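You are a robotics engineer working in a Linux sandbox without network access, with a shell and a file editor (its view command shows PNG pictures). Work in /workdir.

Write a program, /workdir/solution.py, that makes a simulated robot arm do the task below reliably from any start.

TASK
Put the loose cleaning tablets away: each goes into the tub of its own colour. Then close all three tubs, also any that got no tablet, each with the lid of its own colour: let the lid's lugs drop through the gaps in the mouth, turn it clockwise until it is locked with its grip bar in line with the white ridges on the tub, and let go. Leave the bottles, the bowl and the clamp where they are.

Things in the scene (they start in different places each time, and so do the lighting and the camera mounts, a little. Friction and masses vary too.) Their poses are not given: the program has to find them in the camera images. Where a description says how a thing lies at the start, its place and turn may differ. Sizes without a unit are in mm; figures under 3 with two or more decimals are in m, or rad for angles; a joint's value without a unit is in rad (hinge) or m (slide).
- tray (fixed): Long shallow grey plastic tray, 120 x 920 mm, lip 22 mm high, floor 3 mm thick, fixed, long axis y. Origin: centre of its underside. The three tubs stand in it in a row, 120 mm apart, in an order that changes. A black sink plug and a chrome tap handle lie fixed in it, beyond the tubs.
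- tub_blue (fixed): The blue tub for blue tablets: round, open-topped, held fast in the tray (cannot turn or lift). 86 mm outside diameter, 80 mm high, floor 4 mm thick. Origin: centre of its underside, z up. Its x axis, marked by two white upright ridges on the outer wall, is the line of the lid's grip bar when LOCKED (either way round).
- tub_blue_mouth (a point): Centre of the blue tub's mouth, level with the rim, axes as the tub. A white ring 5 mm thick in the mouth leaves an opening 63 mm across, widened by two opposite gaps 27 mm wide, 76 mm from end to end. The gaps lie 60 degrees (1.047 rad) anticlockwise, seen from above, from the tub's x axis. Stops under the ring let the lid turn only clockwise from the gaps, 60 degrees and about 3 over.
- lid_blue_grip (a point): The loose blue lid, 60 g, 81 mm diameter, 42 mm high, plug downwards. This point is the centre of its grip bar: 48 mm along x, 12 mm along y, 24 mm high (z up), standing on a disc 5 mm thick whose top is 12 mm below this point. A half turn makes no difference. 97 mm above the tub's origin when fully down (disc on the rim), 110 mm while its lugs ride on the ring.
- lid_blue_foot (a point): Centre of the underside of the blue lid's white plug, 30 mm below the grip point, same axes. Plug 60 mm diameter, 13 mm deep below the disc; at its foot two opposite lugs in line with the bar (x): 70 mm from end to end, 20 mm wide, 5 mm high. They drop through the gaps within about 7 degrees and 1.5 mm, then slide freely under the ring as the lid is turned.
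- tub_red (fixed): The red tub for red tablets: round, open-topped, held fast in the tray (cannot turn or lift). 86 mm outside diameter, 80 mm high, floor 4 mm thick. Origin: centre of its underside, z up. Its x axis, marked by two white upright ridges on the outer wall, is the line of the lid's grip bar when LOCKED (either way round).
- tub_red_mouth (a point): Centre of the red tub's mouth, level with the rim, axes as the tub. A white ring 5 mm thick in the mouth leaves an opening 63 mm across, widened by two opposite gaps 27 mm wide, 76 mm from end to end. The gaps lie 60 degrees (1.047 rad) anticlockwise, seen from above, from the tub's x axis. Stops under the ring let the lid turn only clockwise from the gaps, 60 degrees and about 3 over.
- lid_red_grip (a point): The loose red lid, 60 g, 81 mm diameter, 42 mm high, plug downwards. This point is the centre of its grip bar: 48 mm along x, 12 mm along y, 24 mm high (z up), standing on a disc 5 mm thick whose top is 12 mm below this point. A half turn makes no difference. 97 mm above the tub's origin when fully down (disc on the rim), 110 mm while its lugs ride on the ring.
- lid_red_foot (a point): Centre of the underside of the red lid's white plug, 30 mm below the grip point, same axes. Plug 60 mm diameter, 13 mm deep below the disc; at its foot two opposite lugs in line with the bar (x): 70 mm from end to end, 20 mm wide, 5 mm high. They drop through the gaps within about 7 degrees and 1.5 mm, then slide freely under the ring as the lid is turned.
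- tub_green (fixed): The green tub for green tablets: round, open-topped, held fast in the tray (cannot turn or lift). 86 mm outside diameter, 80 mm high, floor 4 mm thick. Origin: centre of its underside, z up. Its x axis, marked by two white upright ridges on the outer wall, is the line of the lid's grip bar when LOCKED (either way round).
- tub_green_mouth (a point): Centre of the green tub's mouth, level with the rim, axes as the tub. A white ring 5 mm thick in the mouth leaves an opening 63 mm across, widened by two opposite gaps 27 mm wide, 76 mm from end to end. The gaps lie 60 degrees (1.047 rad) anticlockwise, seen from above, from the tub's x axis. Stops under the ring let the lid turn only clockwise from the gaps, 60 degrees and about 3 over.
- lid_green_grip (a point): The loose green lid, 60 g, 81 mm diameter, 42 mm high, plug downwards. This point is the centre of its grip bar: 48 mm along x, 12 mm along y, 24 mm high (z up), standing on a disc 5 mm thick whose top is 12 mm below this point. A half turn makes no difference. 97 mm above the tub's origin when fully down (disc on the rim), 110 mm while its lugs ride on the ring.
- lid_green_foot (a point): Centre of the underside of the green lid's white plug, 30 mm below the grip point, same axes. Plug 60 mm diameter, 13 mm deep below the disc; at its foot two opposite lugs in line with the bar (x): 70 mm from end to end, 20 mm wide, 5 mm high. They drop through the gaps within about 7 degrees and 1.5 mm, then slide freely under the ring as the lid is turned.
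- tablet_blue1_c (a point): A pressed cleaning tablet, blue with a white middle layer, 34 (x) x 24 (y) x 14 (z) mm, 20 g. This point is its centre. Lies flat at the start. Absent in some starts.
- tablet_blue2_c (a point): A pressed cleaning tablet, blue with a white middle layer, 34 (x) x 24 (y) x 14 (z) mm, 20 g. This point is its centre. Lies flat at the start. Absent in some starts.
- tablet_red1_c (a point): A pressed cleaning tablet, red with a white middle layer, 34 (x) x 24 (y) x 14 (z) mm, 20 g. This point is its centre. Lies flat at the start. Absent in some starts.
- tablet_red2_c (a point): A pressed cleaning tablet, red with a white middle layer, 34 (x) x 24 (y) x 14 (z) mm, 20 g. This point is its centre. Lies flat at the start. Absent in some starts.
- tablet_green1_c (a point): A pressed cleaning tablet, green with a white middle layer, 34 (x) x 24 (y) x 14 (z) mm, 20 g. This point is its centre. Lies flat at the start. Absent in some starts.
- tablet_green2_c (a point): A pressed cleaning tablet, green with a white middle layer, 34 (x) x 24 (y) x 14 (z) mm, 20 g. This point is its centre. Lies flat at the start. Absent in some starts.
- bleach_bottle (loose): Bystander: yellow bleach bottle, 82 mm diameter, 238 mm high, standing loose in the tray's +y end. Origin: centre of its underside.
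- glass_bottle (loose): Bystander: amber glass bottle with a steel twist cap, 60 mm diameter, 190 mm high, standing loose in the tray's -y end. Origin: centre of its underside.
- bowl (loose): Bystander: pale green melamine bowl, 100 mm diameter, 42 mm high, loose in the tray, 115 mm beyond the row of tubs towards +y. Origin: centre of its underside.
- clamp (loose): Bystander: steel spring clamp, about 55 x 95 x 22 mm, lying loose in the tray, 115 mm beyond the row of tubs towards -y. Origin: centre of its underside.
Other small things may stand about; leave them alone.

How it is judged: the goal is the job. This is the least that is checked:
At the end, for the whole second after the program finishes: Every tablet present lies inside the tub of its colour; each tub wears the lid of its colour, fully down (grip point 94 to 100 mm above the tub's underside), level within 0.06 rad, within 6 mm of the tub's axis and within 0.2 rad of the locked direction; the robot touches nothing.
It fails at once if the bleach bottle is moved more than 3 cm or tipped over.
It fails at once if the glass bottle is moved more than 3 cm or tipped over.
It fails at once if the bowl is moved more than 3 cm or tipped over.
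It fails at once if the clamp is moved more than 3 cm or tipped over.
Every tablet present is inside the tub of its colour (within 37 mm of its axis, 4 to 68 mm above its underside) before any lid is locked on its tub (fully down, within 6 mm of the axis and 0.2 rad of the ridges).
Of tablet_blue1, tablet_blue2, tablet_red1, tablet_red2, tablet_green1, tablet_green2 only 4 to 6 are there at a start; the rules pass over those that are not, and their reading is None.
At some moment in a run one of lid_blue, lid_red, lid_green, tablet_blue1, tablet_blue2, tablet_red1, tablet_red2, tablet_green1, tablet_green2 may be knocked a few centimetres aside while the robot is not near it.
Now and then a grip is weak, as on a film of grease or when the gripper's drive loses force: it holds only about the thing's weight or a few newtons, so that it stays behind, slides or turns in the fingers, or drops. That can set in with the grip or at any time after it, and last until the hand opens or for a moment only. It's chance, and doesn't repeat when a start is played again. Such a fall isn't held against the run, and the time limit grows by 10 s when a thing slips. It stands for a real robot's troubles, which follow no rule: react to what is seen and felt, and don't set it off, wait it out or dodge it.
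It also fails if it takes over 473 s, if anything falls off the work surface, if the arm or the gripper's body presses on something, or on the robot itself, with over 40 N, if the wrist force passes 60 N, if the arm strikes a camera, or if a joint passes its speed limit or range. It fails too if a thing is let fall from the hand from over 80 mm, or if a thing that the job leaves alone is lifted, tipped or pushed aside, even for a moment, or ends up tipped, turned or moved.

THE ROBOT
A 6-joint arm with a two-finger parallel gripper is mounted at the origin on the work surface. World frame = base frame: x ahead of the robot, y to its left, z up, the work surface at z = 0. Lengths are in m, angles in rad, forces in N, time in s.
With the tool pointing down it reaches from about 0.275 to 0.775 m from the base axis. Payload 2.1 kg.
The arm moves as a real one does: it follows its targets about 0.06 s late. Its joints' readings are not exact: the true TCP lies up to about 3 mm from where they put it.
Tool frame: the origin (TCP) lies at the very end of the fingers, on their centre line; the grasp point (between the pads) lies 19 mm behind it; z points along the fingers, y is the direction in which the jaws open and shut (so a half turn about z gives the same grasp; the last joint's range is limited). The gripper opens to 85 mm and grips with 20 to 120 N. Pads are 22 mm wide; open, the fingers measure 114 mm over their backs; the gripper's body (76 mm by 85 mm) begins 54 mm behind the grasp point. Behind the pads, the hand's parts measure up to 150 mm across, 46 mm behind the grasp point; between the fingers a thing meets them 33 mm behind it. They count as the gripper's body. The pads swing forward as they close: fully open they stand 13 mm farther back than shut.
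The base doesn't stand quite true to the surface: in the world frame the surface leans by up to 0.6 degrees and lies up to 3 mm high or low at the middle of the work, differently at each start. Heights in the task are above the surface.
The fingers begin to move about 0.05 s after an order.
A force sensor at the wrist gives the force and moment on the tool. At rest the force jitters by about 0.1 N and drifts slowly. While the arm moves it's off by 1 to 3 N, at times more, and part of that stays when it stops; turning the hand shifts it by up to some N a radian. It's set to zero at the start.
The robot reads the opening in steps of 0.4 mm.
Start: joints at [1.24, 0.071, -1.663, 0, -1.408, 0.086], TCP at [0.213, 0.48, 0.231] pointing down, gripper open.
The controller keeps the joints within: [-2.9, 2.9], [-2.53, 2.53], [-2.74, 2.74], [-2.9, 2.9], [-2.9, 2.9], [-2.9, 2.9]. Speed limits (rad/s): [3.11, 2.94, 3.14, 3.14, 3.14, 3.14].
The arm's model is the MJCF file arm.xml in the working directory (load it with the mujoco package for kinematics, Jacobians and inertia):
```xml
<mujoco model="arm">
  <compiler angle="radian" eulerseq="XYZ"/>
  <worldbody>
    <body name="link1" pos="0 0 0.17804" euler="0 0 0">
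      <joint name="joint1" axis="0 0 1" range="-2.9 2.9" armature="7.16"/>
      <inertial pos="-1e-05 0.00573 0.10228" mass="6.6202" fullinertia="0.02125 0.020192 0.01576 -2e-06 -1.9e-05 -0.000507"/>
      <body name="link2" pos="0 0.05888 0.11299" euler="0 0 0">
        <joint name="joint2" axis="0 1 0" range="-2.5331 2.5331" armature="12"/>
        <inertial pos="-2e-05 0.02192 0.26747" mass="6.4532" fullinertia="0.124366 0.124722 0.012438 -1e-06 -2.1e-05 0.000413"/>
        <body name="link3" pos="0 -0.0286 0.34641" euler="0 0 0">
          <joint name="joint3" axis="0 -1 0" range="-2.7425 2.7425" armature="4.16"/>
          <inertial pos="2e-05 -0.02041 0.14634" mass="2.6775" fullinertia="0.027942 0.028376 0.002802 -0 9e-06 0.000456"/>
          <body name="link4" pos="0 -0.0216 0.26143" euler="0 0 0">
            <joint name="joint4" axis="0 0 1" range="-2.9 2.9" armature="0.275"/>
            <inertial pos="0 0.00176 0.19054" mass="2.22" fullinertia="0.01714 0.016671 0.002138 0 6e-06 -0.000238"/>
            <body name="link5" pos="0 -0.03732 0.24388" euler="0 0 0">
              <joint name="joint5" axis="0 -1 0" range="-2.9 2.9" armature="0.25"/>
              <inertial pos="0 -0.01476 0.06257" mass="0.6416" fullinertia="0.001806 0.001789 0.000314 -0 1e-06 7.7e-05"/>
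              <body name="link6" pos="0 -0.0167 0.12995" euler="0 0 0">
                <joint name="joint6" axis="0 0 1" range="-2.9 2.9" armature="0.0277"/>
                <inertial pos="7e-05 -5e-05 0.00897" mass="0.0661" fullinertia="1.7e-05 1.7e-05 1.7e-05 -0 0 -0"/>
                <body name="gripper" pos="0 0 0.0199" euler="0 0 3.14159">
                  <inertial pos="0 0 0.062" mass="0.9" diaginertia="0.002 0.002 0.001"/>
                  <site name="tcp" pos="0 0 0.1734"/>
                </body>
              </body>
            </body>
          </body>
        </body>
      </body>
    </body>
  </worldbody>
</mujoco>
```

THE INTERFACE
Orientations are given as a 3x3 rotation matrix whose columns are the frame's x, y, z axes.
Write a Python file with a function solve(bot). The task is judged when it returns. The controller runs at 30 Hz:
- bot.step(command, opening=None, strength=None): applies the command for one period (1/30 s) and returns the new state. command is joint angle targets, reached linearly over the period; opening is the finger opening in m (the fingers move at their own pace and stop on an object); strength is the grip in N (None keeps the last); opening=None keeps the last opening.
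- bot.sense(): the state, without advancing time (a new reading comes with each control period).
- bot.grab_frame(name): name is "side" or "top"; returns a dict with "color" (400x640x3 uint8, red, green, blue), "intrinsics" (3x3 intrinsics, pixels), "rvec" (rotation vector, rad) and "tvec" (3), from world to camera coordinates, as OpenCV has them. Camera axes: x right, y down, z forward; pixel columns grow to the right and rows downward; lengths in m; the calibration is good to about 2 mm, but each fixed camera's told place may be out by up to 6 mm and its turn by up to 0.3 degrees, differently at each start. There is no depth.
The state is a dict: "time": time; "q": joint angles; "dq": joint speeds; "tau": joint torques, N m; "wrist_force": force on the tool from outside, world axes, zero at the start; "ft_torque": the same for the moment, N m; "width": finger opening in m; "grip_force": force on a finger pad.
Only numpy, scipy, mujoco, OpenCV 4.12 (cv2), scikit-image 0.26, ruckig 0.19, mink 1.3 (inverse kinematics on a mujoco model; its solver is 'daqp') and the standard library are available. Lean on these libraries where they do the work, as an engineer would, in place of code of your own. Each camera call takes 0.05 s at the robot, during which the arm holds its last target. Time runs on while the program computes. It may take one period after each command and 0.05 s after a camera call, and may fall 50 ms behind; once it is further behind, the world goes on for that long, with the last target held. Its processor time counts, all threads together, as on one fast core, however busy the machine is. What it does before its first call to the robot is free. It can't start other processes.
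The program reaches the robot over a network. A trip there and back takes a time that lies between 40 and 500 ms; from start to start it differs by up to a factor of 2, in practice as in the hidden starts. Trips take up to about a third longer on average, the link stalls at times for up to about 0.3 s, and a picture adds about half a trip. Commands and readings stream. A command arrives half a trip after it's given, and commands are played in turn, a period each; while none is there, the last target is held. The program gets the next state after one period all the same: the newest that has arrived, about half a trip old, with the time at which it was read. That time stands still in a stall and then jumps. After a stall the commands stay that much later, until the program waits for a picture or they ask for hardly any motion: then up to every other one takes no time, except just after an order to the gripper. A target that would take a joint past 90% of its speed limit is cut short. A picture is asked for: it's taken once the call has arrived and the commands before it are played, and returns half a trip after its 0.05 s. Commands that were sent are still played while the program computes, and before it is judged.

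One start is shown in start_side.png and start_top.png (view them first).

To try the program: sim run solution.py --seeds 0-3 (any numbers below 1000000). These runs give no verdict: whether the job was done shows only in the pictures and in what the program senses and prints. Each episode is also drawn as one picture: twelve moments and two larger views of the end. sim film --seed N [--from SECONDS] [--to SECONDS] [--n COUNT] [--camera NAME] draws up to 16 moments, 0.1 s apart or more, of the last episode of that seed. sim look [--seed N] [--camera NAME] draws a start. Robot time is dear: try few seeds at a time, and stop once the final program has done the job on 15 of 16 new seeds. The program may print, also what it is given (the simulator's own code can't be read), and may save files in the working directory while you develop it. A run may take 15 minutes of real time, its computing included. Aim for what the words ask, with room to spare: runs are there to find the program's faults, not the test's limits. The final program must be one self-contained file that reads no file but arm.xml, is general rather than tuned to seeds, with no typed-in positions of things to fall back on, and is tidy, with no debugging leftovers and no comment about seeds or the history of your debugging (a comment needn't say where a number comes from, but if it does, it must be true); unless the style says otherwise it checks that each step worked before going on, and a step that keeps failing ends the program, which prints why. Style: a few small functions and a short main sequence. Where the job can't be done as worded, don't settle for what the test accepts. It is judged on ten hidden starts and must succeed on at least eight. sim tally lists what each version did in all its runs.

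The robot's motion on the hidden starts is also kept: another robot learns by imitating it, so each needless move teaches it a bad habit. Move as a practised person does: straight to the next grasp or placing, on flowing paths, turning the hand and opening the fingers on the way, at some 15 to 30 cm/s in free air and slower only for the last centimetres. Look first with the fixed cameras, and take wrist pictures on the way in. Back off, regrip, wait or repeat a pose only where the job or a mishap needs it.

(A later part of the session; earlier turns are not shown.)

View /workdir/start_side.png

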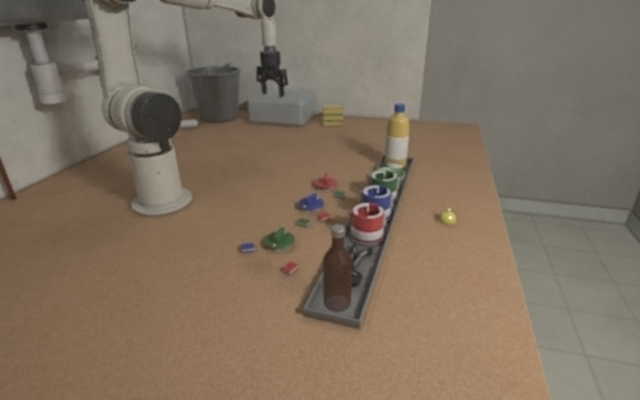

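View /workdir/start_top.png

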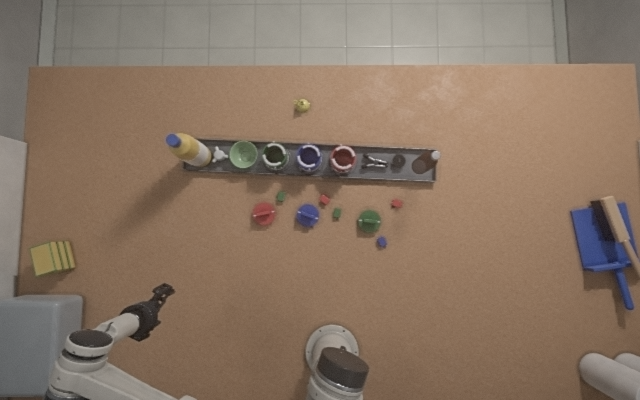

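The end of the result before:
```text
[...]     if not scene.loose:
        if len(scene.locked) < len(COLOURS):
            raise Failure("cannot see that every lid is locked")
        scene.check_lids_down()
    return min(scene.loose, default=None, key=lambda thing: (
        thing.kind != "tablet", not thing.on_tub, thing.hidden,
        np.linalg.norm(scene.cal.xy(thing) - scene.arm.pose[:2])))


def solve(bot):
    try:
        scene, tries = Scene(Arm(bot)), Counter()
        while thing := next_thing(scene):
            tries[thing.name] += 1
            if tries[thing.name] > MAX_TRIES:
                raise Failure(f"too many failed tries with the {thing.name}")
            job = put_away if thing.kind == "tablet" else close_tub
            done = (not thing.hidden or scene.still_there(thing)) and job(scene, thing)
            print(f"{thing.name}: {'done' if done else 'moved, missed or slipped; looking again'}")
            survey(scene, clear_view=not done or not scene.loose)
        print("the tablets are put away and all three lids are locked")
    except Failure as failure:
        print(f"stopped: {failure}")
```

```bash
cd /workdir && cat solution.py
```

```bash
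cd /workdir && sim run solution.py --seeds 100-103
```

```text
"""Put the loose tablets into the tubs of their colour, then lock a lid on every tub.

The top camera finds the things. The side camera sees the same things and the
hand, which ties both cameras and the work surface to the arm's own readings.
A pose is (x, y, z, yaw) with the tool pointing down.
"""
from collections import Counter, deque
from dataclasses import dataclass
from itertools import product

import cv2
import mink
import mujoco
import numpy as np
from scipy.optimize import approx_fprime, least_squares

cv2.setNumThreads(1)

MM = 1e-3
COLOURS = ("red", "green", "blue")
# Height above the work surface of the face by which a thing is located.
HEIGHT = {"tub": 83 * MM, "lid": 18 * MM, "tablet": 14 * MM}
SEATED_LID = 88 * MM  # top of the disc; PLUG higher while the lugs ride on the ring
PLUG = 13 * MM
TUB_PITCH = 120 * MM
LOCK_TURN = np.pi / 3
REACH = (0.25, 0.80)
MID_REACH = 0.55
LUMA_BLUR = {"top": 0.55, "side": 0.9}  # pixels
CHROMA_BLUR = 1.65


class Failure(Exception):
    """A step that cannot be done or keeps failing."""


def rot_z(angle):
    c, s = np.cos(angle), np.sin(angle)
    return np.array([[c, -s, 0], [s, c, 0], [0, 0, 1]])


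def half_turn(angle):
    """The angle, brought into [-pi/2, pi/2) by half turns."""
    return (angle + np.pi / 2) % np.pi - np.pi / 2


def blur(image, sigma):
    return cv2.GaussianBlur(image, (0, 0), sigma)


# ---------------------------------------------------------------- shapes
# A shape is a list of (layer, convex solids) in mm, painted in order. Each entry
# covers the overlap of its solids; each layer has one colour; layer 0 is the background.

def disc(radius, *heights):
    angles = np.arange(20) * np.pi / 10
    return np.array([[1.008 * radius * np.cos(a), 1.008 * radius * np.sin(a), z]
                     for z in heights for a in angles])


def box(xs, ys, zs):
    return np.array([[x, y, z] for x in xs for y in ys for z in zs], float)


def sector(radius, start, stop):
    angles = np.linspace(start, stop, 5)
    return np.r_[np.c_[radius * np.cos(angles), radius * np.sin(angles), -np.ones(5)], [[0, 0, -1]]]


def link(a, b, radius, half_a, half_b):
    """A rounded bar between two (y, z) pivots, with a half width in x at each."""
    return np.array([[side * half, p[0] + radius * np.cos(t), p[1] + radius * np.sin(t)]
                     for side in (-1, 1) for p, half in ((a, half_a), (b, half_b))
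                     for t in np.arange(8) * np.pi / 4])


def hand_shape(opening):
    """The gripper's body and finger linkages, z up from the TCP."""
    half = opening / MM / 2
    swing = np.arcsin((half - 5.75) / 57.5)
    inner, driver = np.array([13.2, 101.7]), np.array([30.6, 107.7])
    wrist = inner + 57.5 * np.array([np.sin(swing), -np.cos(swing)])
    heel = wrist + [17.7, 5.2]
    knuckle = driver + rot_z(swing - 0.7)[:2, :2] @ [31.5, 1.2]
    finger = [link(inner, wrist, 5.7, 19.4, 11.8), link(driver, knuckle, 4.9, 4.2, 4.2),
              link(knuckle, heel, 6.2, 11.9, 11.9), link(wrist, heel, 5.5, 7.2, 7.2),
              np.r_[box((-9.6, 9.6), (half, half + 7.3), [wrist[1] - 44.5]),
                    box((-8.2, 8.2), (half, half + 14.7), [wrist[1]])]]
    palm = np.r_[box((-8, 8), (-17.6, 17.6), [71.6]), box((-8, 8), (-37.3, 37.3), (97, 125))]
    solids = [part * [1, side, 1] for part in finger for side in (1, -1)]
    return [(1, [solid]) for solid in solids + [palm, disc(36.2, 127.4, 163)]]


GAPS = box((-42, 42), (-14.5, 14.5), [0])
MOUTH = [(1, [disc(43, 0, -8)]), (2, [disc(43, 0)]), (3, [disc(39, 0)]),  # x along the gaps
         (4, [disc(31.5, 0)]), (5, [disc(31.5, 0), disc(31.5, -5)]), (6, [disc(39, 0), GAPS]),
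         (5, [disc(28, 0), disc(31.5, -5)])]
MARKS_AND_BAR = [(1, [box((26, 38), (-2, 2), [0])]), (2, [box((-38, -26), (-2, 2), [0])]),
                 (3, [box((-24, 24), (-6, 6), (0, 24))]), (4, [box((-24, 24), (-6, 6), [24])])]
LID = [(5, [disc(40.5, 0, -5)]), (6, [disc(40.5, 0)])] + MARKS_AND_BAR
LID_TOP = [(0, [disc(39, 0)])] + MARKS_AND_BAR
# Every sector has its own colour, so that a shadow on the disc does not move its centre.
LID_RIM = [(4 + k, [sector(40.6, (k - 0.6) * np.pi / 4, (k + 0.6) * np.pi / 4)]) for k in range(8)]
LID_RIM += [(3, [disc(26, 0)])] + MARKS_AND_BAR[:2]
TABLET = [(1, [box((-17, 17), (-12, 12), (-14, 0))]), (2, [box((-17, 17), (-12, 12), [0])])]


# ---------------------------------------------------------------- pictures

@dataclass
class Camera:
    intrinsics: np.ndarray
    rotation: np.ndarray
    eye: np.ndarray

    def project(self, points):
        p = (points - self.eye) @ (self.intrinsics @ self.rotation).T
        return p[..., :2] / p[..., 2:]

    def back_project(self, pixel, height, surface):
        """Where a pixel's ray is `height` above the plane z = surface . (x, y, 1)."""
        pixel = np.asarray(pixel, float)
        ray = np.insert(pixel, 2, 1, axis=-1) @ np.linalg.inv(self.intrinsics @ self.rotation).T
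        normal = np.array([-surface[0], -surface[1], 1])
        return self.eye + ray * np.asarray((height + surface[2] - self.eye @ normal) / (ray @ normal))[..., None]


class Picture:
    """A frame split into linear brightness, hue, and tint (colour less that of the surface)."""

    def __init__(self, bot, name):
        frame = bot.grab_frame(name)
        rotation = cv2.Rodrigues(np.array(frame["rvec"], float))[0]
        self.name = name
        self.told = Camera(np.array(frame["intrinsics"], float), rotation, -rotation.T @ np.ravel(frame["tvec"]))
        ycc = cv2.cvtColor(frame["color"].astype(np.float32), cv2.COLOR_RGB2YCrCb)
        soft = blur(ycc[..., 0], 1.5)[..., None] + 1
        hue = ycc[..., 1:] / soft
        self.hue = hue - np.median(hue[100:300:4, 120:520:4], axis=(0, 1))
        self.tint = self.hue * soft
        self.light = 140 * (ycc[..., 0] / 140) ** 2.2
        red, purple = self.hue[..., 0], self.hue.sum(2)  # both the surface and greys have no purple
        self.masks = {"red": (purple > 0.09) & (red > 0.09),
                      "green": (purple < -0.06) & (red < -0.04),
                      "blue": (purple > 0.1) & (red < 0)}
        self.coloured = np.any(list(self.masks.values()), axis=0)


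def coverage(outline, grid):
    """How much of each pixel of the grid the convex hull of the outline covers."""
    hull = outline[cv2.convexHull(outline.astype(np.float32), returnPoints=False).ravel()]
    edges = np.roll(hull, -1, 0) - hull
    normals = edges[:, ::-1] * [-1, 1] / (np.hypot(*edges.T)[:, None] + 1e-9)
    return np.clip((normals @ grid - (normals * hull).sum(1)[:, None]).min(0) + 0.5, 0, 1)


def silhouette(camera, points):
    """The pixels that the convex hull of the points covers."""
    hull = cv2.convexHull(camera.project(points).round().astype(np.int32))
    return cv2.fillConvexPoly(np.zeros((400, 640), np.uint8), hull, 1) > 0


def grow(mask, pixels):
    kernel = cv2.getStructuringElement(cv2.MORPH_ELLIPSE, (2 * pixels + 1,) * 2)
    return cv2.dilate(mask.astype(np.uint8), kernel) > 0


def fit_shape(camera, image, sigma, shape, pose, margin=0, search=0, turn=False, ignore=None, backdrop=None):
    """Shift, and if asked turn, a blurred drawing of the shape until it matches the image.

    Pixels within `margin` of the drawing count, except those in `ignore`. The layers' colours are
    fitted too. Returns the pixel of the shape's origin, its yaw and the share left unexplained.
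    """
    def outlines(x):
        turned = rot_z(pose[3] + (0.1 * x[2] if turn else 0)).T * MM
        return [(layer, [camera.project(s @ turned + pose[:3]) + x[:2] for s in solids]) for layer, solids in shape]

    def draw(x):
        layers = np.zeros((1 + max(layer for layer, _ in shape), rows.size))
        layers[0] = 1
        for layer, parts in outlines(x):
            cover = np.prod([coverage(part, grid) for part in parts], axis=0)
            layers *= 1 - cover
            layers[layer] += cover
        return blur(layers.T.reshape(*rows.shape, -1), sigma)

    def compare(layers, inside, shift):
        """The misfit to the image under a whole-pixel shift, and the image's own variation."""
        at = ((rows[inside] + shift[1]).clip(0, image.shape[0] - 1),
              (cols[inside] + shift[0]).clip(0, image.shape[1] - 1))
        layers, data = layers[inside], image[at].reshape(inside.sum(), -1)
        if backdrop is not None:
            layers[:, 0] *= backdrop[at] / 100
        keep = np.ones(len(data), bool) if ignore is None else ~ignore[at]
        layers, data = layers[keep], data[keep]
        colours = np.linalg.solve(layers.T @ layers + 1e-3 * np.eye(layers.shape[1]), layers.T @ data)
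        return (layers @ colours - data).ravel(), (data - data.sum(0) / max(len(data), 1)).ravel()

    def misfit(x):
        return compare(draw(x), inside, coarse)[0]

    def explained(shift):
        error, variation = compare(first, inside, shift)
        return variation @ variation - error @ error

    start = np.zeros(2 + turn)
    parts = [parts[0] for _, parts in outlines(start)]
    low, high = np.vstack(parts).min(0).astype(int) - margin - 3, np.vstack(parts).max(0).astype(int) + margin + 5
    rows, cols = np.mgrid[low[1]:high[1], low[0]:high[0]]
    grid = np.array([cols.ravel(), rows.ravel()], float)
    inside = grow(np.max([coverage(part, grid) for part in parts], axis=0).reshape(rows.shape) > 0.5, margin)
    first = draw(start)
    coarse = max(((u, v) for u in range(-search, search + 1) for v in range(-search, search + 1)), key=explained)
    error, variation = compare(first, inside, coarse)
    if len(error) < 30:
        return camera.project(pose[:3]), pose[3], 1.0
    fit = least_squares(misfit, start, lambda x: approx_fprime(x, misfit, 0.03), loss="soft_l1",
                        f_scale=0.2 * variation.std() + 0.1, ftol=2e-3, xtol=1e-2, max_nfev=8)
    yaw = pose[3] + (0.1 * fit.x[2] if turn else 0)
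    return camera.project(pose[:3]) + coarse + fit.x[:2], yaw, fit.fun @ fit.fun / (variation @ variation + 1)


def around(picture, camera, centre, radius):
    """Directions over a half turn, and the brightness at both ends of each on a level circle."""
    angles = np.arange(72) * np.pi / 36
    pixels = camera.project(centre + radius * np.c_[np.cos(angles), np.sin(angles), 0 * angles])[None]
    light = cv2.remap(picture.light, pixels.astype(np.float32), None, cv2.INTER_LINEAR)
    return angles[:36], light.reshape(2, 36)


# ---------------------------------------------------------------- finding things

@dataclass(eq=False)
class Thing:
    kind: str  # "tub", "lid" or "tablet"
    colour: str
    pixel: np.ndarray  # of its centre in the top camera
    yaw: float  # of a tub's gaps, a lid's bar or a tablet's length
    hidden: bool = False  # under the arm in the latest picture
    on_tub: bool = False

    @property
    def name(self):
        return f"{self.colour} {self.kind}"

    @property
    def height(self):
        return SEATED_LID if self.on_tub else HEIGHT[self.kind]


def find_tubs(picture):
    """The three best white rings around a dark middle, told apart by the hue of that middle."""
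    camera, flat = picture.told, np.zeros(3)
    radius = np.hypot(*np.mgrid[-13:14, -13:14]) * (camera.eye[2] - HEIGHT["tub"]) / camera.intrinsics[0, 0] / MM
    ring, hole = (mask / mask.sum() for mask in (abs(radius - 35) < 4, radius < 27))
    ahead = silhouette(camera, box((0.3, REACH[1]), (-0.6, 0.6), [HEIGHT["tub"]]))
    score, peaks = cv2.filter2D(picture.light, -1, ring - hole) * ahead, []
    for _ in COLOURS:
        peaks.append(cv2.minMaxLoc(score)[3])
        cv2.circle(score, peaks[-1], 25, 0, -1)
    red, blue = np.array([cv2.getRectSubPix(channel, (9, 9), peak).mean()
                          for channel in cv2.split(picture.hue) for peak in peaks]).reshape(2, 3)
    order = {"red": red.argmax(), "green": (red + blue).argmin(), "blue": blue.argmax()}
    centres = camera.back_project(peaks, HEIGHT["tub"], flat)
    pitches = np.linalg.norm(np.diff(centres[centres[:, 1].argsort()], axis=0), axis=1)
    if len(set(order.values())) < 3 or abs(pitches - TUB_PITCH).max() > 8 * MM:
        raise Failure("cannot find the row of three tubs")
    tubs = {}
    for colour, index in order.items():
        angles, light = around(picture, camera, centres[index], 35 * MM)
        pose = np.r_[centres[index], np.angle(-light.sum(0) @ np.exp(2j * angles)) / 2]
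        pixel, gaps, _ = fit_shape(camera, picture.light, LUMA_BLUR["top"], MOUTH, pose, turn=True)
        tubs[colour] = Thing("tub", colour, pixel, gaps)
    return tubs


def measure_lid(picture, camera, centre, ignore):
    """The centre's pixel from the disc's outline, and the bar's direction from the white marks."""
    angles, light = around(picture, camera, centre, 32 * MM)
    pose = np.r_[centre, angles[(light.min(0) + light.mean(0)).argmax()]]
    pose[3] = fit_shape(camera, picture.light, LUMA_BLUR["top"], LID_TOP, pose, turn=True)[1]
    return fit_shape(camera, picture.tint, CHROMA_BLUR, LID_RIM, pose, margin=4, ignore=ignore)[0], pose[3]


def find_loose(picture, skip):
    """The lids and tablets within reach, thickest patch of colour first, except those that touch `skip`."""
    camera, things = picture.told, []
    for colour in COLOURS:
        patches = cv2.connectedComponents(picture.masks[colour].astype(np.uint8))[1]
        left = (picture.masks[colour] & ~np.isin(patches, np.unique(patches[skip]))).astype(np.uint8)
        while True:
            depth = cv2.distanceTransform(left, cv2.DIST_L2, 5)
            _, thickness, _, peak = cv2.minMaxLoc(depth)
            if thickness < 1.9:
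                break
            kind, radius = ("lid", 15) if thickness > 7.5 else ("tablet", 8)
            own = cv2.circle(np.zeros_like(left), peak, radius, 1, -1) & left
            left = cv2.circle(left, peak, radius, 0, -1)
            pixel, axes = cv2.PCACompute(np.argwhere(own)[:, ::-1].astype(float), None)
            centre, ahead = camera.back_project([pixel[0], pixel[0] + axes[0]], HEIGHT[kind], np.zeros(3))
            if not REACH[0] < np.hypot(*centre[:2]) < REACH[1]:
                continue
            others = grow(picture.coloured & ~grow(own, 1), 2)
            if kind == "lid":
                pixel, yaw = measure_lid(picture, camera, centre, others)
            else:
                pose = np.r_[centre, np.arctan2(*(ahead - centre)[1::-1])]
                pixel, yaw, _ = fit_shape(camera, picture.tint, CHROMA_BLUR, TABLET, pose, 4, turn=True, ignore=others)
            things.append(Thing(kind, colour, pixel, yaw))
    return things


class Calibration:
    """Corrections to both cameras, the work surface and the arm's readings, fitted to all that was seen."""

    # Expected sizes: each camera's shift and turn, the surface's slopes and height, the arm's error.
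    PRIOR = np.array(([3 * MM] * 3 + [0.0025] * 3) * 2 + [0.005, 0.005, 3 * MM] + [1.5 * MM, 1.5 * MM, 0.003])

    def __init__(self, top, side, tubs):
< truncated lines 320-560 >
...), (forearm, wrist + 0.04 * left, 45),
                (wrist, wrist + 0.07 * left, 45), (wrist, tcp, 45), (tcp + [0, 0, 0.05], tcp + [0, 0, 0.1], 68)]

    def wrench(self, age=0):
        """Force and moment, averaged over the four readings that came `age` periods ago."""
        return np.mean(list(self.wrenches)[-4 - age:][:4], axis=0)

    def holding(self):
        return self.bot.sense()["width"] > 6 * MM

    def firm(self):
        return self.bot.sense()["grip_force"] > GRIP / 2

    def step(self, pose, opening=None):
        rotation = mink.SO3.from_matrix(rot_z(pose[3]) @ np.diag([1.0, -1, -1]))
        self.goal.set_target(mink.SE3.from_rotation_and_translation(rotation, pose[:3]))
        for _ in range(2):
            self.target.integrate_inplace(mink.solve_ik(self.target, [self.goal], 1.0, "daqp", 1e-8, limits=[]), 1.0)
        self.pose = np.array(pose)
        state = self.bot.step(self.target.q, opening, GRIP)
        self.wrenches.append(np.r_[state["wrist_force"], state["ft_torque"]])

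    def hold(self, seconds, opening=None):
        for _ in range(round(seconds / PERIOD)):
            self.step(self.pose, opening)

    def move(self, legs, opening=None, carrying=False, floor=0.0):
        """Follow (pose, speed) legs with rounded corners; the opening is set after the first leg.

        When carrying, brakes and returns False if the fingers come up empty; once the grip has been
        felt to weaken the load may hang low, so the hand comes down no farther than z = `floor`.
        """
        poses, times = [self.pose], [0]
        for pose, speed in legs:
            change = pose - poses[-1]
            times.append(times[-1] + max(np.linalg.norm(change[:3]) / speed, abs(change[3]) / TURN_RATE, 1e-3))
            poses.append(pose)
        window = np.hanning(15)[1:-1]
        clock = np.arange(2 - len(window), times[-1] / PERIOD + len(window)) * PERIOD
        path = np.array([np.convolve(np.interp(clock, times, axis), window / window.sum(), "valid")
                         for axis in np.transpose(poses)]).T
        weakened = False
        for i, pose in enumerate(path):
            weakened |= carrying and not self.firm()
            if weakened and pose[2] < floor <= self.pose[2]:
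                pose[2] = floor
            velocity = pose - self.pose
            self.step(pose, opening if (i - len(window) / 2) * PERIOD > times[1] or len(legs) == 1 else None)
            if carrying and not self.holding():
                for share in np.linspace(0.9, 0.1, 8):
                    self.step(self.pose + share * velocity)
                return False
        return True

    def feel_down(self, lowest):
        """Go down slowly until something is felt. Returns the pose read then, or None at `lowest`."""
        for _ in range(round(((self.pose[2] - lowest) / FEELING * 2 + 1.5) / PERIOD)):
            read = self.read()[0]
            if self.wrenches[-1][2] > CONTACT + min(self.wrench(age=12)[2], CONTACT):
                return read
            if read[2] < lowest + 0.7 * MM:
                break
            z = max(self.pose[2] - FEELING * PERIOD, min(self.pose[2], read[2] - MAX_LEAD), lowest)
            self.step(np.r_[self.pose[:2], z, self.pose[3]])
        return None

    def yaws(self, xy, yaw, then_turn=0.0):
        """The half turns of this grasp that the last joint allows at xy, leaving room for a clockwise turn."""
        neutral = self.pose[3] + self.target.q[5] + np.arctan2(xy[1], xy[0]) - np.arctan2(self.pose[1], self.pose[0])
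        turns = half_turn(yaw - neutral) + np.pi * np.array([-1, 0, 1])
        return [neutral + turn for turn in turns if then_turn - WRIST_RANGE < turn < WRIST_RANGE]


# ---------------------------------------------------------------- the job

TIP_CLEARANCE = 4 * MM  # of the fingertips over the surface, or over a lid's disc, when grasping
FEEL_FROM = 32 * MM  # above a grasp whose height or surroundings are uncertain
OVER_THINGS = 70 * MM  # this and the following: heights of the TCP
OVER_TUBS = 135 * MM
TABLET_OVER_TUB = 112 * MM
TABLET_RELEASE = 67 * MM
MAX_TRIES = 6  # for one kind and colour of thing


def up(pose, rise):
    return pose + [0, 0, rise, 0]


def gate(scene, tub_xy, other_xy):
    """Where the way between a tub and another place passes in front of the tray, clear of its other things."""
    axes = scene.tray_axes()[1]
    along, out = axes @ (other_xy - tub_xy)
    return tub_xy + np.array([np.clip(along * 0.125 / max(out, 0.01), -0.1, 0.1), 0.125]) @ axes


def travel(scene, xy, yaw, height, rise=42 * MM):
    """Legs that rise clear and lead to a height over xy, going in and out of the tray by way of the gates."""
    arm, cal = scene.arm, scene.cal
    middle, axes = scene.tray_axes()
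    here = arm.pose[:2] + cal.offset(arm.pose)[:2]
    now = arm.pose[2] - cal.pose(here, 0, 0)[2]
    clear = max(now, np.clip(now + rise, OVER_THINGS, OVER_TUBS))
    leaving, entering = ((p - middle) @ axes[1] < 0.07 for p in (here, xy))
    points = [(here, clear), (xy, height)]
    if leaving != entering:
        tub, other = (here, xy) if leaving else (xy, here)
        if (other - middle) @ axes[1] > 0.125 or abs((other - tub) @ axes[0]) > 0.1:
            points.insert(1, (gate(scene, tub, other), clear if leaving else height))
        else:
            points[0 if entering else 1] = (other, max(clear, height))
    lengths = np.cumsum([0] + [np.linalg.norm(b[0] - a[0]) + 1e-6 for a, b in zip(points, points[1:])])
    yaws = arm.pose[3] + (yaw - arm.pose[3]) * lengths / lengths[-1]
    return [(cal.pose(*point, y), FAST if i else BRISK) for i, (point, y) in enumerate(zip(points, yaws))]


def stand_back(scene):
    """Draw the arm in, out of the top camera's view of the work."""
    x, y, _, yaw = scene.arm.pose
    bearing = np.copysign(0.6, y)
    legs = travel(scene, 0.32 * rot_z(bearing)[:2, 0], yaw + bearing - np.arctan2(y, x), OVER_TUBS)
    scene.arm.move(legs, opening=40 * MM)


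def hand_points(xy, height, yaw, opening):
    pads = box((-11, 0, 11), np.outer((-1, 1), opening / MM / 2 + np.array([0, 9])).ravel(), (0, 10))
    return np.vstack([pads] + [solid for _, (solid,) in hand_shape(opening)]) * MM @ rot_z(yaw).T + np.r_[xy, height]


def clearance(obstacles, points):
    """The least level distance from the points to any obstacle tall enough to meet them."""
    least = 1.0
    for a, b, radius, top in obstacles:
        p = points[points[:, 2] < top + 3 * MM, :2] - a
        nearest = np.clip(p @ (b - a) / ((b - a) @ (b - a) + 1e-12), 0, 1)[:, None] * (b - a)
        least = min(least, np.linalg.norm(p - nearest, axis=1).min(initial=1) - radius)
    return least


def choose_grasp(scene, thing):
    """The (xy, height, yaw, opening) of the plainest grasp that has room, and that room."""
    if thing.kind == "lid":  # options are (turn, shift along the pads, opening)
        height, options = thing.height + TIP_CLEARANCE, [(0, 0, 32), (0, 0, 22)]
    else:
        height, options = TIP_CLEARANCE, [(turn, shift, size + spare) for shift in (0, 5, -5)
                                          for turn, size in ((0, 24), (np.pi / 2, 34)) for spare in (18, 10)]
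    obstacles, centre = scene.obstacles(thing), scene.cal.xy(thing)
    # The thing's own core counts too: it has no room if it has come to lie on something else.
    core = disc(34 if thing.kind == "lid" else 5, 0) * MM + np.r_[centre, thing.height - 5 * MM]
    best, most = None, -np.inf
    for turn, shift, opening in options:
        yaw = thing.yaw + turn
        grasp = centre + shift * MM * rot_z(yaw)[:2, 0], height, yaw, opening * MM
        hand = hand_points(*grasp)
        room = clearance(obstacles, np.r_[hand, core])
        if room > 4 * MM:
            return grasp, room
        if room > most and clearance(obstacles, hand + [0, 0, FEEL_FROM + 8 * MM]) > 0:
            best, most = grasp, room
    if best is None:
        raise Failure(f"the hand has no room to reach the {thing.name}")
    return best, most


def grip(scene, thing, opening):
    """Close the fingers, once more if the grip is felt to be weak. The picture of the hand refines the calibration."""
    arm = scene.arm
    for _ in range(2):
        arm.hold(0.3, opening=0.0)
        side = Picture(arm.bot, "side")
        pose, width = arm.read()
        fits = 9 * MM < width < (17 * MM if thing.kind == "lid" else 38 * MM)
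        if fits and arm.firm():
            scene.cal.add_hand(side, pose, width, scene.side.light, search=1, accuracy=0.18)
            return True
        arm.hold(0.3, opening)
        if not fits:
            break
    return False


def pick(scene, thing, final_yaws):
    """Close the fingers on the thing, turned for the least turning on the way to it and on to its tub.

    Returns the height of the TCP and the yaw to arrive at the tub with, or None if the grasp missed.
    """
    arm, cal = scene.arm, scene.cal
    (xy, height, yaw, opening), room = choose_grasp(scene, thing)
    yaw, final_yaw = min(product(arm.yaws(xy, yaw, LOCK_TURN * thing.on_tub), final_yaws),
                         key=lambda pair: abs(pair[0] - arm.pose[3]) + abs(pair[1] - pair[0]))
    legs = travel(scene, xy, yaw, OVER_TUBS if thing.on_tub else OVER_THINGS)
    goal = cal.pose(xy, height, yaw)
    if thing.on_tub or room < 1 * MM:
        arm.move(legs + [(up(goal, 20 * MM if thing.on_tub else FEEL_FROM), SLOW)], opening)
        touch = arm.feel_down(goal[2] - 8 * MM * thing.on_tub)
        if touch is not None:
            height += touch[2] + TIP_CLEARANCE - goal[2]
            arm.move([(cal.pose(xy, height, yaw), SLOW)])
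    else:
        arm.move(legs + [(up(goal, 20 * MM), BRISK), (goal, SLOW)], opening)
    return (height, final_yaw) if grip(scene, thing, opening) else None


def put_away(scene, tablet):
    """Take the tablet and let it go inside its tub, with the fingers' backs in the gaps."""
    arm, cal, tub = scene.arm, scene.cal, scene.tubs[tablet.colour]
    grasp = pick(scene, tablet, arm.yaws(cal.xy(tub), tub.yaw + np.pi / 2))
    if grasp is None:
        return False
    width, xy, yaw = arm.read()[1], cal.xy(tub) + scene.aim, grasp[1]
    legs = travel(scene, xy, yaw, TABLET_OVER_TUB) + [(cal.pose(xy, TABLET_RELEASE, yaw), 0.08)]
    held = arm.move(legs, carrying=True)
    if held:
        arm.hold(0.2, width + 6 * MM)
    if held or np.linalg.norm(arm.pose[:2] - xy) < 30 * MM:  # lost at the mouth, it is in unless it is seen outside
        scene.loose.remove(tablet)
    return held


def way_in(push):
    """The level step towards the opening, from the wrench of the ring on a lid that has caught on it."""
    moment = push[3:] - np.cross([0, 0, -SENSOR_TO_LID_FOOT], push[:3])
    return np.array([moment[1], -moment[0]]) / np.hypot(*moment[:2]) * 1.6 * MM


def seat(arm, seated):
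    """Lower the held lid until it is felt fully down. Returns the pose read there, or None.

    That is near z = `seated`, or higher if the lid has slid in the fingers; a plug that cannot
    be moved sideways is in the mouth however high the hand is.
    """
    for _ in range(6):
        touch = arm.feel_down(seated - 8 * MM)
        if touch is None or not arm.holding():
            return None
        if touch[2] < seated + PLUG - 5.5 * MM:
            return np.r_[arm.pose[:2], touch[2:]]
        free = arm.wrench(age=12)
        arm.hold(0.2)
        raised = np.r_[arm.pose[:2], touch[2] + 2 * MM, arm.pose[3]]
        step = np.r_[way_in(arm.wrench() - free), 0, 0]
        arm.move([(raised, 0.03), (raised + step, 0.02)])
        for _ in range(30):
            if arm.read()[0][2] < touch[2] + 0.7 * MM:
                arm.hold(PERIOD)
        arm.hold(0.15)
        push = arm.wrench() - free
        if push[2] < CONTACT / 2 and push[:2] @ step[:2] < -3 * np.linalg.norm(step):
            return np.r_[raised[:2] - step[:2] / 2, touch[2:]]
    return None


def put_on(scene, tub, yaw):
    """Carry the held lid to the tub and seat it. Returns the pose to turn it at, or None."""
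    arm, xy = scene.arm, scene.cal.xy(tub) + scene.aim
    seated = scene.cal.pose(xy, SEATED_LID + TIP_CLEARANCE, yaw)
    legs = travel(scene, xy, yaw, OVER_TUBS, rise=68 * MM)
    legs += [(up(seated, PLUG + 12 * MM), 0.1), (up(seated, PLUG + 2.5 * MM), 0.04)]
    if not arm.move(legs, carrying=True, floor=seated[2] + PLUG + 16 * MM):
        return None
    touch = seat(arm, seated[2])
    if touch is None:
        arm.move([(np.r_[seated[:2], arm.read()[0][2] + 1 * MM, yaw], 0.02)])
        arm.hold(0.3, 30 * MM)
        return None
    scene.aim += np.clip(touch[:2] - seated[:2], -1.6 * MM, 1.6 * MM)
    return np.r_[touch[:2], touch[2] + 1 * MM, yaw]


def close_tub(scene, lid):
    """Take the lid, seat it unless it is found seated already, turn it to the ridges and let go."""
    arm, tub = scene.arm, scene.tubs[lid.colour]
    grasp = pick(scene, lid, arm.yaws(scene.cal.xy(tub), tub.yaw, LOCK_TURN))
    if grasp is None:
        return False
    height, yaw = grasp
    down = arm.pose if lid.on_tub and height < SEATED_LID + TIP_CLEARANCE + 3 * MM else put_on(scene, tub, yaw)
    if down is None:
        return False
    turn = half_turn(tub.yaw - LOCK_TURN / 2 - down[3]) - LOCK_TURN / 2
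    arm.move([(down, 0.03), (down + [0, 0, 0, turn], 0.03)])
    arm.hold(0.25, 30 * MM)
    scene.loose.remove(lid)
    scene.turned.add(lid.colour)
    return True


def survey(scene, clear_view):
    """Bring the scene up to date, standing back if asked to or if something has gone from sight."""
    if clear_view or scene.look():
        stand_back(scene)
        missing = scene.look()
        if missing:
            raise Failure(f"cannot find the {' and the '.join(missing)} any more")


def next_thing(scene):
    """Tablets, then a lid left lying on its tub, then the other lids; the nearest in plain view first."""
    if not scene.loose:
        if len(scene.locked) < len(COLOURS):
            raise Failure("cannot see that every lid is locked")
        scene.check_lids_down()
    return min(scene.loose, default=None, key=lambda thing: (
        thing.kind != "tablet", not thing.on_tub, thing.hidden,
        np.linalg.norm(scene.cal.xy(thing) - scene.arm.pose[:2])))


def solve(bot):
    try:
        scene, tries = Scene(Arm(bot)), Counter()
        while thing := next_thing(scene):
            tries[thing.name] += 1
            if tries[thing.name] > MAX_TRIES:
                raise Failure(f"too many failed tries with the {thing.name}")
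            job = put_away if thing.kind == "tablet" else close_tub
            done = (not thing.hidden or scene.still_there(thing)) and job(scene, thing)
            print(f"{thing.name}: {'done' if done else 'moved, missed or slipped; looking again'}")
            survey(scene, clear_view=not done or not scene.loose)
        print("the tablets are put away and all three lids are locked")
    except Failure as failure:
        print(f"stopped: {failure}")
```

```text
seed 100: ran (83.63 s, 1.39 s of it while the program computed)
  peaks (forces smoothed over 0.04 s; joint_speed as a share of its limit): {'wrist_N': 25.62, 'joint_speed': 0.52}
  printed:
    blue tablet: done
    red tablet: done
    green tablet: done
    red tablet: done
    green tablet: done
    red lid: done
    green lid: done
    blue lid: done
    the tablets are put away and all three lids are locked
seed 101: ran (84.68 s, 1.6 s of it while the program computed)
  peaks (forces smoothed over 0.04 s; joint_speed as a share of its limit): {'wrist_N': 25.33, 'joint_speed': 0.56}
  printed:
    green tablet: done
    blue tablet: done
    blue tablet: done
    red tablet: done
    red tablet: done
    green tablet: done
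    blue lid: done
    red lid: done
    green lid: done
    the tablets are put away and all three lids are locked
seed 102: ran (86.09 s, 1.25 s of it while the program computed)
  peaks (forces smoothed over 0.04 s; joint_speed as a share of its limit): {'wrist_N': 23.63, 'joint_speed': 0.55}
  printed:
    blue tablet: done
    green tablet: done
    red tablet: done
    blue tablet: done
    green tablet: done
    green lid: done
    blue lid: done
    red lid: done
    the tablets are put away and all three lids are locked
seed 103: ran (78.23 s, 1.42 s of it while the program computed)
  peaks (forces smoothed over 0.04 s; joint_speed as a share of its limit): {'wrist_N': 23.44, 'joint_speed': 0.54}
  printed:
    blue tablet: done
    red tablet: done
    green tablet: done
    green tablet: done
    blue tablet: done
    red lid: done
    blue lid: done
    green lid: done
    the tablets are put away and all three lids are locked
seed 100 drawn, picture: /workdir/pics/film_38_100.png
seed 101 drawn, picture: /workdir/pics/film_38_101.png
seed 102 drawn, picture: /workdir/pics/film_38_102.png
seed 103 drawn, picture: /workdir/pics/film_38_103.png
4 run
```

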